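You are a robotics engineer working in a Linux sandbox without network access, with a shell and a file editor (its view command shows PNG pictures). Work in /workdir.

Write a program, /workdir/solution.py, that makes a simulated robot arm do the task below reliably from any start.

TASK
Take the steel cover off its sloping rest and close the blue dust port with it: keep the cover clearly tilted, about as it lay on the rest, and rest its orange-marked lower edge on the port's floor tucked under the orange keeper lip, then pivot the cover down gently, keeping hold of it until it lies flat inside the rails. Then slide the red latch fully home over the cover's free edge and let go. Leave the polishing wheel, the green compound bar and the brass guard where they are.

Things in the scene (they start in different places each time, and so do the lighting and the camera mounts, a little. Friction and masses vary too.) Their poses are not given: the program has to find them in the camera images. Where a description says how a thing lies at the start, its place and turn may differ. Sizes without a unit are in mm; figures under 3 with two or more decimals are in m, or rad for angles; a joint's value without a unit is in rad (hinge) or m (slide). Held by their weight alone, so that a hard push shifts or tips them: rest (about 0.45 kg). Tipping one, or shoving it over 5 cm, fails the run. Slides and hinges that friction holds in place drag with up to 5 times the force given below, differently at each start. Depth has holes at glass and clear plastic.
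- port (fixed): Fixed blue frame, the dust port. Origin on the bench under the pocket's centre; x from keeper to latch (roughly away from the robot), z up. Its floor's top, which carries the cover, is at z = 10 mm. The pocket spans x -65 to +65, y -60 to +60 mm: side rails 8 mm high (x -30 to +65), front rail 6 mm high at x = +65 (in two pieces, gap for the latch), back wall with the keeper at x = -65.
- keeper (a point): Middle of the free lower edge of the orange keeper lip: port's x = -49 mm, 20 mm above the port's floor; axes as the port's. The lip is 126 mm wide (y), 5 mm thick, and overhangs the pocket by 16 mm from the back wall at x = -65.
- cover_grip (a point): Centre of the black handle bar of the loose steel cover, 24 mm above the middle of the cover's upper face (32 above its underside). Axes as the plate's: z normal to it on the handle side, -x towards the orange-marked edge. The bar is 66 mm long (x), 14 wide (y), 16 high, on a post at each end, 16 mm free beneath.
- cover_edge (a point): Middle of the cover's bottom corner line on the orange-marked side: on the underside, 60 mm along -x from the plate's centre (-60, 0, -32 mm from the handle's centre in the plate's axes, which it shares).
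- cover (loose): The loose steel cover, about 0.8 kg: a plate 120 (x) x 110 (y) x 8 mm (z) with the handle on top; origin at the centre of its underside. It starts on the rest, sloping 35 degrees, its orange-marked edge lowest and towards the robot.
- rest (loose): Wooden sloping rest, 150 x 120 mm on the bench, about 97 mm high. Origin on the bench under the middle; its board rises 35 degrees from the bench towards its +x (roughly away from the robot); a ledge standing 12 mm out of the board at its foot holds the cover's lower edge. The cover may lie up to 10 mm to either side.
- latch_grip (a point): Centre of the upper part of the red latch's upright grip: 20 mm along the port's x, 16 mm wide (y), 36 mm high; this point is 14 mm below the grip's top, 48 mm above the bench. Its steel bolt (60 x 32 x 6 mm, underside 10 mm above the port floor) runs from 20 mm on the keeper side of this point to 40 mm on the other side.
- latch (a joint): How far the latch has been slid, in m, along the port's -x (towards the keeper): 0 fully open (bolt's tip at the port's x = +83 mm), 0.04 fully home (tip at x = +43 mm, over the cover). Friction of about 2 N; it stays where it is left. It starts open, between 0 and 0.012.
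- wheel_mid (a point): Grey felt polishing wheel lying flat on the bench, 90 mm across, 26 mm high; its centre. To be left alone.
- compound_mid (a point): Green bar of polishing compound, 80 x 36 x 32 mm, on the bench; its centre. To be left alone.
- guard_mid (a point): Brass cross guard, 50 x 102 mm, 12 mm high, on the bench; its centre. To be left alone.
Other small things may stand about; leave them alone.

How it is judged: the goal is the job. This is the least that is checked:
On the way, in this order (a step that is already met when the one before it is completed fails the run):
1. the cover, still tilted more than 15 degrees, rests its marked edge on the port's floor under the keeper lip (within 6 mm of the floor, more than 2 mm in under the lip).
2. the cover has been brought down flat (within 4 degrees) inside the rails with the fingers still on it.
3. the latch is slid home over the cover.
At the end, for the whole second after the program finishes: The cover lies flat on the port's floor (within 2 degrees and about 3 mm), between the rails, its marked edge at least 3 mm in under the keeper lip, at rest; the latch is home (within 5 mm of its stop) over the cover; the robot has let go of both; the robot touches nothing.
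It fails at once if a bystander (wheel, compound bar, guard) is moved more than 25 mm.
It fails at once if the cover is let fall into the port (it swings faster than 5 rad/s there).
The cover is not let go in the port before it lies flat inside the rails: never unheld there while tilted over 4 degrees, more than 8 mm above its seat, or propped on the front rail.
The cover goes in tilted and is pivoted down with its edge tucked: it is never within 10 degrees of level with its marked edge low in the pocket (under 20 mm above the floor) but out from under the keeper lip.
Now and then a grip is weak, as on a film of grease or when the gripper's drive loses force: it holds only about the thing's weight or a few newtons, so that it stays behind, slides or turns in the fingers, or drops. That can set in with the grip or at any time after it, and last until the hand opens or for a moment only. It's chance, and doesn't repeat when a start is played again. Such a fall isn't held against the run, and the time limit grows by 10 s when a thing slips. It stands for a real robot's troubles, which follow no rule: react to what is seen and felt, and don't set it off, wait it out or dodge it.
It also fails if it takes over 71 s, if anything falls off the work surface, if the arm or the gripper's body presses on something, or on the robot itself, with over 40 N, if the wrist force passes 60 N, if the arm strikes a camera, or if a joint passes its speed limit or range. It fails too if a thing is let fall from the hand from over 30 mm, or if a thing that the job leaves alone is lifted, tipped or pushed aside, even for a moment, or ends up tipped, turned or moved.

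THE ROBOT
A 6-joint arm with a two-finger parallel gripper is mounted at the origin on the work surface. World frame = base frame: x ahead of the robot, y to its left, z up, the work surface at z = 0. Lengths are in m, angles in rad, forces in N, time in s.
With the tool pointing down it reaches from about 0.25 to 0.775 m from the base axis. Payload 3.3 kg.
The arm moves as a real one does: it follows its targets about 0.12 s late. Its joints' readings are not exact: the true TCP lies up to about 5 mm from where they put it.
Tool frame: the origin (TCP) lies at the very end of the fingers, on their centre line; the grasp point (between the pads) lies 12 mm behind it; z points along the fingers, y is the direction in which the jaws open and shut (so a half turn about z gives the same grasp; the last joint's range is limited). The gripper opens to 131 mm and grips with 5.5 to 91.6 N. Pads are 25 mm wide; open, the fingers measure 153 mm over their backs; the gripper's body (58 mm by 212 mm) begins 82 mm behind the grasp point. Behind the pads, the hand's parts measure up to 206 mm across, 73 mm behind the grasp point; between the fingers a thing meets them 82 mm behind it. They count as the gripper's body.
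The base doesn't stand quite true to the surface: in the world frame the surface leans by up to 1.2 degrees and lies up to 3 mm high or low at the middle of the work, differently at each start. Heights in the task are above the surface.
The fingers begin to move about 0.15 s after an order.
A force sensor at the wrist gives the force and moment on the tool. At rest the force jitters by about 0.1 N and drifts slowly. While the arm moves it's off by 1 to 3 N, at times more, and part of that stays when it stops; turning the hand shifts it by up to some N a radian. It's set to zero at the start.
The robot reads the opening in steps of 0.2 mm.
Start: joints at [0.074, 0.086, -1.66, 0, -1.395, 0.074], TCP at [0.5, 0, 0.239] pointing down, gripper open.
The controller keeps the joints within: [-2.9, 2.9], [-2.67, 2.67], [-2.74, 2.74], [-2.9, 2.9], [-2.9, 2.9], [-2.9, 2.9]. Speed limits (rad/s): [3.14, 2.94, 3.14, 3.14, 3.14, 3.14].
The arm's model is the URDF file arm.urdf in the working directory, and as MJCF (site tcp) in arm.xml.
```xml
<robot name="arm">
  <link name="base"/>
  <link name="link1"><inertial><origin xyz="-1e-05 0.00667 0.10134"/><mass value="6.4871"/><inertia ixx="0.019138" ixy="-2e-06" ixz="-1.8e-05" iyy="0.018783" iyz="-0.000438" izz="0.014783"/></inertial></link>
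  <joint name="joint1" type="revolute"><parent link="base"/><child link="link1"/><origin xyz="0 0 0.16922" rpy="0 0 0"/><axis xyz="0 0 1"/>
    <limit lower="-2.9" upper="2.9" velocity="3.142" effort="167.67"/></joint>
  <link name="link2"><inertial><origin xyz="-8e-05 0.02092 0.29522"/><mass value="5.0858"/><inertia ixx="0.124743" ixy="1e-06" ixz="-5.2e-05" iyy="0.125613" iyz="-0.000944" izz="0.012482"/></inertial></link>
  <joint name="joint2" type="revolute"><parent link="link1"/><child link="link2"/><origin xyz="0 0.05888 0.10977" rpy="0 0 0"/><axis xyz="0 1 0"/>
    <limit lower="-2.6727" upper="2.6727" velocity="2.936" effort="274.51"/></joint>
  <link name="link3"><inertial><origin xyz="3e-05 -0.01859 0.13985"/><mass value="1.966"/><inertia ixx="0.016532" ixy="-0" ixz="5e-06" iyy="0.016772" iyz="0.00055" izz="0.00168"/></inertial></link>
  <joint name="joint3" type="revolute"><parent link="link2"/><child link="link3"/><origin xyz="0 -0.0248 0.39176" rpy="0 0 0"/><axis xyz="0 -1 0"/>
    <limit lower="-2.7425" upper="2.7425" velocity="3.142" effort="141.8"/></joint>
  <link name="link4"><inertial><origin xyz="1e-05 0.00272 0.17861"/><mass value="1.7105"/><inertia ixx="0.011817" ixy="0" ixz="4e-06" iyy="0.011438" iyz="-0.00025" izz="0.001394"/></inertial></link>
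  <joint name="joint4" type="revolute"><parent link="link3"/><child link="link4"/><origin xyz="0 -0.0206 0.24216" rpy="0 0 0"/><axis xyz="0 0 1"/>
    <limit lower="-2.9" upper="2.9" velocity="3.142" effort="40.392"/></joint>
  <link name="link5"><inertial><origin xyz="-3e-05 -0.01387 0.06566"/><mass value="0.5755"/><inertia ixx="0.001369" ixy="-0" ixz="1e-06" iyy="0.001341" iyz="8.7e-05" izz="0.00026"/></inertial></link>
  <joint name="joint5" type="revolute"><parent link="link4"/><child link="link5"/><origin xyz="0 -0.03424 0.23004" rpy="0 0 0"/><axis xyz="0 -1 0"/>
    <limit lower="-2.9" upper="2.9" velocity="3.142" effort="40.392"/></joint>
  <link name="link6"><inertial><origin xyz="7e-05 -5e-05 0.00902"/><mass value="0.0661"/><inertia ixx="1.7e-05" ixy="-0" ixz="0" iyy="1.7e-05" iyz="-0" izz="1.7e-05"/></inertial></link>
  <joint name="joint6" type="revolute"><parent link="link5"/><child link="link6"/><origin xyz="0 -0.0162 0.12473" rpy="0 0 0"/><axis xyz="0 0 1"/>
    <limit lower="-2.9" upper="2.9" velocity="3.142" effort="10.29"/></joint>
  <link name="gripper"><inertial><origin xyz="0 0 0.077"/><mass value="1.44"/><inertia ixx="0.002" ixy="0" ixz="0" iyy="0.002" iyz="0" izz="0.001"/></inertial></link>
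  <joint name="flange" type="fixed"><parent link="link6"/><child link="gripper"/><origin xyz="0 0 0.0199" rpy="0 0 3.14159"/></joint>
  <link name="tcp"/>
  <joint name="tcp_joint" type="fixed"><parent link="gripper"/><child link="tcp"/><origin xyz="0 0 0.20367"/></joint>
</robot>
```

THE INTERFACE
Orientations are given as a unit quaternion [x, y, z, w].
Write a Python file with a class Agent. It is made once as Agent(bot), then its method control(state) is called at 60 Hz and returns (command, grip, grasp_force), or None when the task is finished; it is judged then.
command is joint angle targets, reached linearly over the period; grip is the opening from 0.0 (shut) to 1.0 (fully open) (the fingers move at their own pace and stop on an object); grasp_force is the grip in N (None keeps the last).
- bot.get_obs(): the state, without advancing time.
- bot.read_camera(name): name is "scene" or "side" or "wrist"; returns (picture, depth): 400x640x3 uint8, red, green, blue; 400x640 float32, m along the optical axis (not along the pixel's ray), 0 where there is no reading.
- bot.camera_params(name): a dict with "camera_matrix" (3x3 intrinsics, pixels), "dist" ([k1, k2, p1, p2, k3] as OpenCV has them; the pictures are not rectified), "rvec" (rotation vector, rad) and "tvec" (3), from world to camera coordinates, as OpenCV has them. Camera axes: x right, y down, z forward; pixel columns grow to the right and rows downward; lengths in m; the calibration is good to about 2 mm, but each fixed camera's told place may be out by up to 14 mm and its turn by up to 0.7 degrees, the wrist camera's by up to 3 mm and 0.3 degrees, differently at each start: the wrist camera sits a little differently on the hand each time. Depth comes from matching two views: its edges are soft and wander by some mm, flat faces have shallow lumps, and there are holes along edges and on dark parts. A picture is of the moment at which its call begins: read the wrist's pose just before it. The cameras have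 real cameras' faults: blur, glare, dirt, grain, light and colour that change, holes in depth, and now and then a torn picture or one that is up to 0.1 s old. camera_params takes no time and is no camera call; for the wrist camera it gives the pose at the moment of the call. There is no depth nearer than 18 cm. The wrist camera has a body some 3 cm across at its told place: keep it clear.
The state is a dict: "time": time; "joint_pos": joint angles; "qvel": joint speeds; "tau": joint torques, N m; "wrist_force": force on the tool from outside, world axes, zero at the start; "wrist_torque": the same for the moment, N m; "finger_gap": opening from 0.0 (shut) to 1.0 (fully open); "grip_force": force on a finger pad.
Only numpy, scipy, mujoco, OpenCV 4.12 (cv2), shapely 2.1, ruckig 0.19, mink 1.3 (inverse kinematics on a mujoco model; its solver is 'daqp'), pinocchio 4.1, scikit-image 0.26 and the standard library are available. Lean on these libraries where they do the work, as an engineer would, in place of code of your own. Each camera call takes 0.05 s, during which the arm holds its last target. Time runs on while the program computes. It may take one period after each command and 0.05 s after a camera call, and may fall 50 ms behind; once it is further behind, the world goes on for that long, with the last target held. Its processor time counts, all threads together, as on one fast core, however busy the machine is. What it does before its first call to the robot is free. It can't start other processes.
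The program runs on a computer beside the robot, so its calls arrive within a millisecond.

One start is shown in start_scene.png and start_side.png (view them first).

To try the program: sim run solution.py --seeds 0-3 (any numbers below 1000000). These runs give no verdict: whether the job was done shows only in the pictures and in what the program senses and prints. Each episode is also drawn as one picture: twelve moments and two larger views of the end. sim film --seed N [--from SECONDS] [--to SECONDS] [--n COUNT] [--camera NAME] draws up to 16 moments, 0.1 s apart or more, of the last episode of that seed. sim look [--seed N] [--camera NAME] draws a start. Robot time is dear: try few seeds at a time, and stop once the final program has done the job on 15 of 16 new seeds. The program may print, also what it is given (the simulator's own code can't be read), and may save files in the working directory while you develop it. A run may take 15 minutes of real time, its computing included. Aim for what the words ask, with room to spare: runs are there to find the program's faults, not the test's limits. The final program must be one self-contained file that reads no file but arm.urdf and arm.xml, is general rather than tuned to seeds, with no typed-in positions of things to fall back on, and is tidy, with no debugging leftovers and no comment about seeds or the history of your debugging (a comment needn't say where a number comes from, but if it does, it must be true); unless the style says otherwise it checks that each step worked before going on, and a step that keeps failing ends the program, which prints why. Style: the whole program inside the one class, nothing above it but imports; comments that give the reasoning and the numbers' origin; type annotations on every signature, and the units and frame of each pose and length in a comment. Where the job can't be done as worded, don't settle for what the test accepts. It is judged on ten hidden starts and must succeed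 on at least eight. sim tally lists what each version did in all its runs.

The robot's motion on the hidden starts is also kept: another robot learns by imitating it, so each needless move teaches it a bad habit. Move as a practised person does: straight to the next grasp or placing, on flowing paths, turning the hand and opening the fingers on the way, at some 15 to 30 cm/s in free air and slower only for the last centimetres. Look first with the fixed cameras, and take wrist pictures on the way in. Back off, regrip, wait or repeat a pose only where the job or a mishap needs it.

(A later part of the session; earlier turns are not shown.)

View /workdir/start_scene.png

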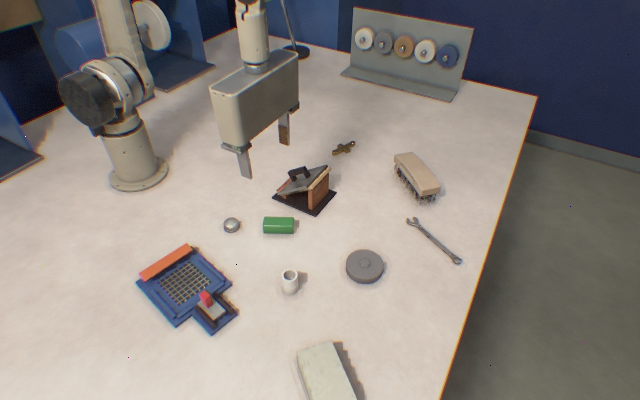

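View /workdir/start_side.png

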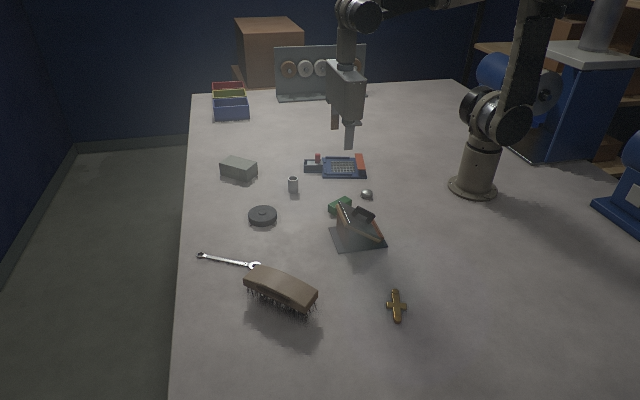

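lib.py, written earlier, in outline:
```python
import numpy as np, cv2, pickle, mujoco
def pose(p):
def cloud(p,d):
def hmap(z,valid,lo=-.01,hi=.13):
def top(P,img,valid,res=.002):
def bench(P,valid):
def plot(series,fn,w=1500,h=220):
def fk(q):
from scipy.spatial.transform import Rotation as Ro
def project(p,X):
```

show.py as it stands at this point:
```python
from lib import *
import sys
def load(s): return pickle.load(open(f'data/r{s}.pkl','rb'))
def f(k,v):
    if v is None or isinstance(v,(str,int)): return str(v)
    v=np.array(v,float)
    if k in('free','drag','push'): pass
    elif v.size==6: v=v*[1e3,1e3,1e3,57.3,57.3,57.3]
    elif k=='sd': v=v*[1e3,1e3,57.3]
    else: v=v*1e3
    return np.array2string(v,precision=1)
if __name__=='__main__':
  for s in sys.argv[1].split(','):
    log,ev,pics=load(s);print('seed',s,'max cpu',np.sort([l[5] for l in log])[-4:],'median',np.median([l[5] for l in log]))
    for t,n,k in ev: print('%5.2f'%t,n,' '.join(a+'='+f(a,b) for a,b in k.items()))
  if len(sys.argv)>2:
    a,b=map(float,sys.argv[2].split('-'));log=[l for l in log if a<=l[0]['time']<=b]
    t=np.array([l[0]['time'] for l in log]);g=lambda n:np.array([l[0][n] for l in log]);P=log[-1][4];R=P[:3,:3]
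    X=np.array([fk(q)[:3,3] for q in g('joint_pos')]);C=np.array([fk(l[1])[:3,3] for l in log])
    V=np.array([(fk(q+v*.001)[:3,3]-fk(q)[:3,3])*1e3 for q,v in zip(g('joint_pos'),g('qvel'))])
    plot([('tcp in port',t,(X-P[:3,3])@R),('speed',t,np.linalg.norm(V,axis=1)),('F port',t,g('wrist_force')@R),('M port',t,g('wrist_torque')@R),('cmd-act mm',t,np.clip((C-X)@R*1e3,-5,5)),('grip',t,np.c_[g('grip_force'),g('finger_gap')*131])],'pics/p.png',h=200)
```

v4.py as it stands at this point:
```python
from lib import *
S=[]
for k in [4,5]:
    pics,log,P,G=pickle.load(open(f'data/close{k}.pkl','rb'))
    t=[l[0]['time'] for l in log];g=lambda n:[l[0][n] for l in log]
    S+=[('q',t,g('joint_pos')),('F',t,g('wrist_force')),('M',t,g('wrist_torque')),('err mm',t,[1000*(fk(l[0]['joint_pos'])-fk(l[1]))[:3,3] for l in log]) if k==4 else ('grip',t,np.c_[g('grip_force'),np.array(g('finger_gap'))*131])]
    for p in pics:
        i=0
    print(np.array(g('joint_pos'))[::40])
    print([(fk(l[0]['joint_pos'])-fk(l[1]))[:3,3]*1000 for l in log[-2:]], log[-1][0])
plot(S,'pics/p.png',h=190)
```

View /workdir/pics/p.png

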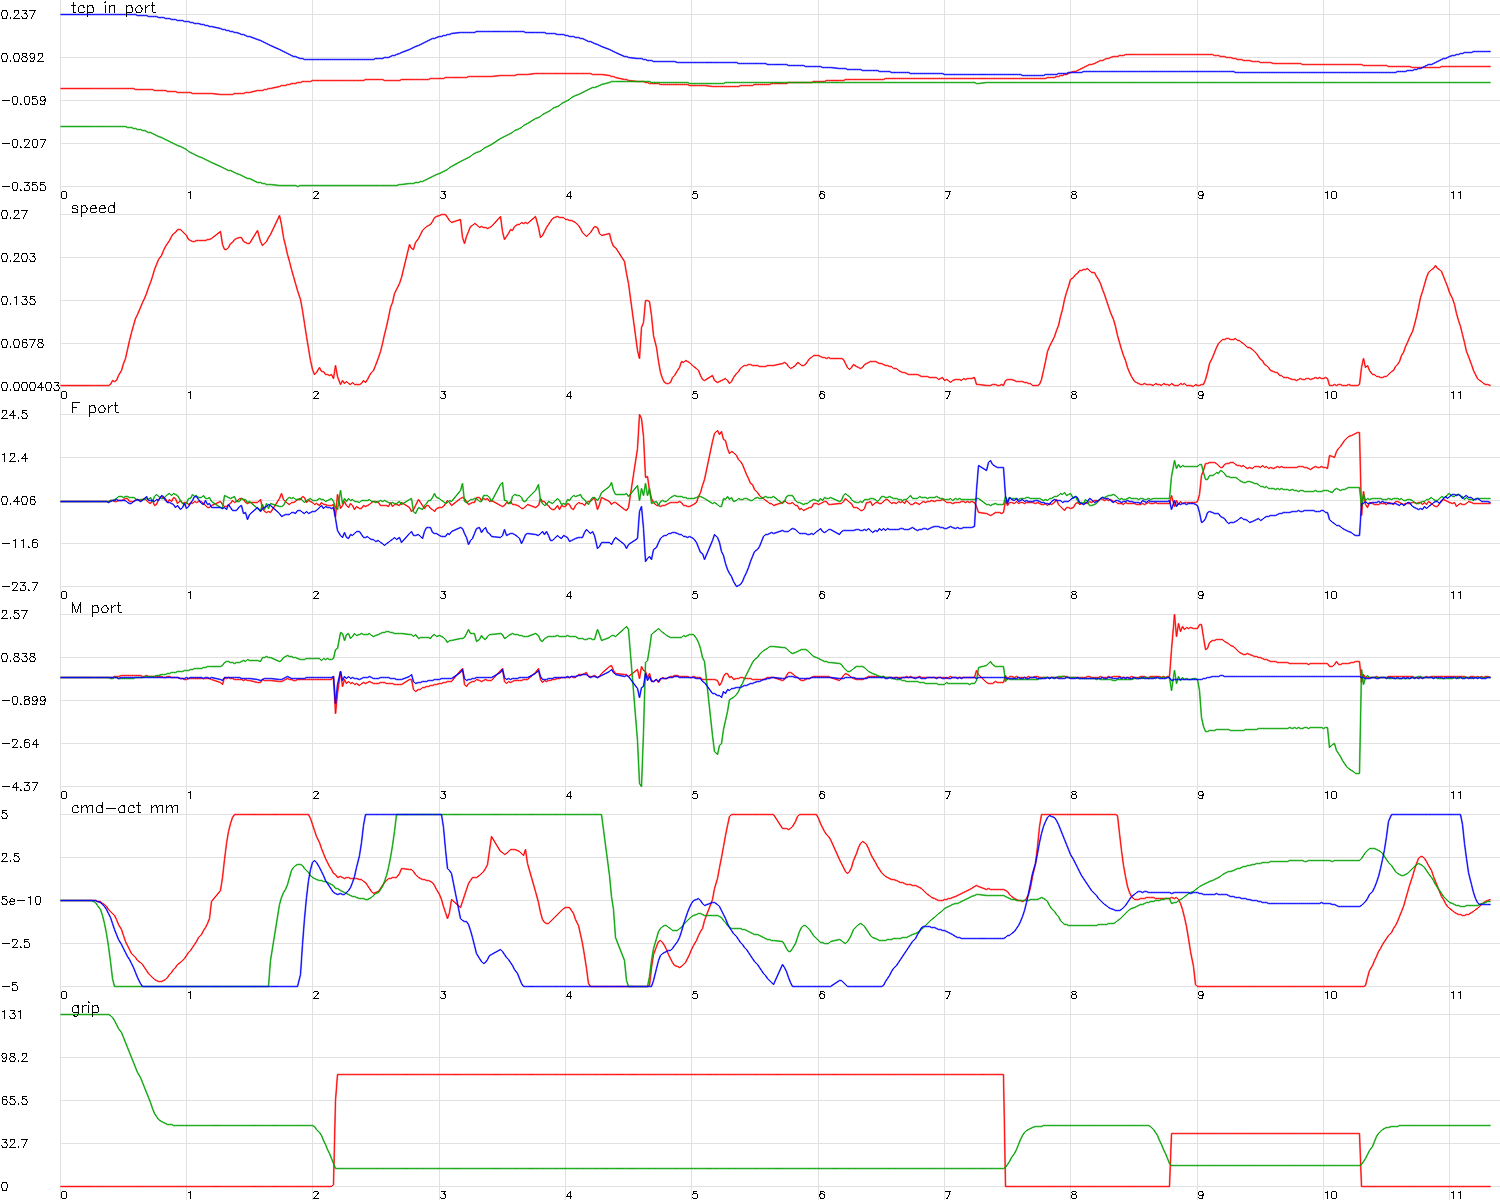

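```bash
cd /workdir; cat > zv.py <<'E'
from lib import *
import sys,off
a=off.load();rows=[]
for item in sys.argv[1:]:
  s,ids,w=item.split(':');log,ev,pics=pickle.load(open(f'data/r{s}.pkl','rb'))
  for i in map(int,ids.split(',')):
    t,n,p,img,dep,cam,tcp,vel,port,cover,held=pics[i];im=(255*(img[...,::-1]/255.)**.7).astype(np.uint8)
    p=dict(p);W=np.linalg.inv(cam);p['rvec']=Ro.from_matrix(W[:3,:3]).as_rotvec();p['tvec']=W[:3,3]
    v=off.view(a,n,p,img,dep,tcp)
    if w=='p': g=port;f=a._fit_port(v,g,.012);B=a.PORT_BOXES[:3];c=a._apply(g,np.array([[.07,0,0]]))
    else: g=cover if held is None else tcp@held;f=a._fit_cover(v,g,.018);B=a.PLATE_BOXES;c=g[None,:3,3]
    u=a._pixels(v,c)[0];x0=int(np.clip(u[0]-130,0,380));y0=int(np.clip(u[1]-115,0,200))
    z=cv2.resize(im[y0:y0+200,x0:x0+260],None,fx=2.4,fy=2.4,interpolation=cv2.INTER_CUBIC)
    if f is not None:
        for x in a._pixels(v,a._apply(f.pose,a._edges(B)[0])): cv2.circle(z,(int(round((x[0]-x0+.5)*2.4-.5)),int(round((x[1]-y0+.5)*2.4-.5))),1,(0,255,0),-1)
    cv2.putText(z,'s%s #%d v=%.2f %s'%(s,i,np.linalg.norm(vel),'' if f is None else np.round(a._between(g,f.pose)[:3]*1e3,1)),(5,470),0,.6,(0,255,255));rows.append(z)
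while len(rows)%3: rows.append(rows[0]*0)
cv2.imwrite('pics/p.png',np.vstack([np.hstack(rows[i:i+3]) for i in range(0,len(rows),3)]))
E
python zv.py 0:2,3:c 1:2,3,4,6:c 0:11,16,17:p 3:10:p 4:9,11:p
```

View /workdir/pics/p.png

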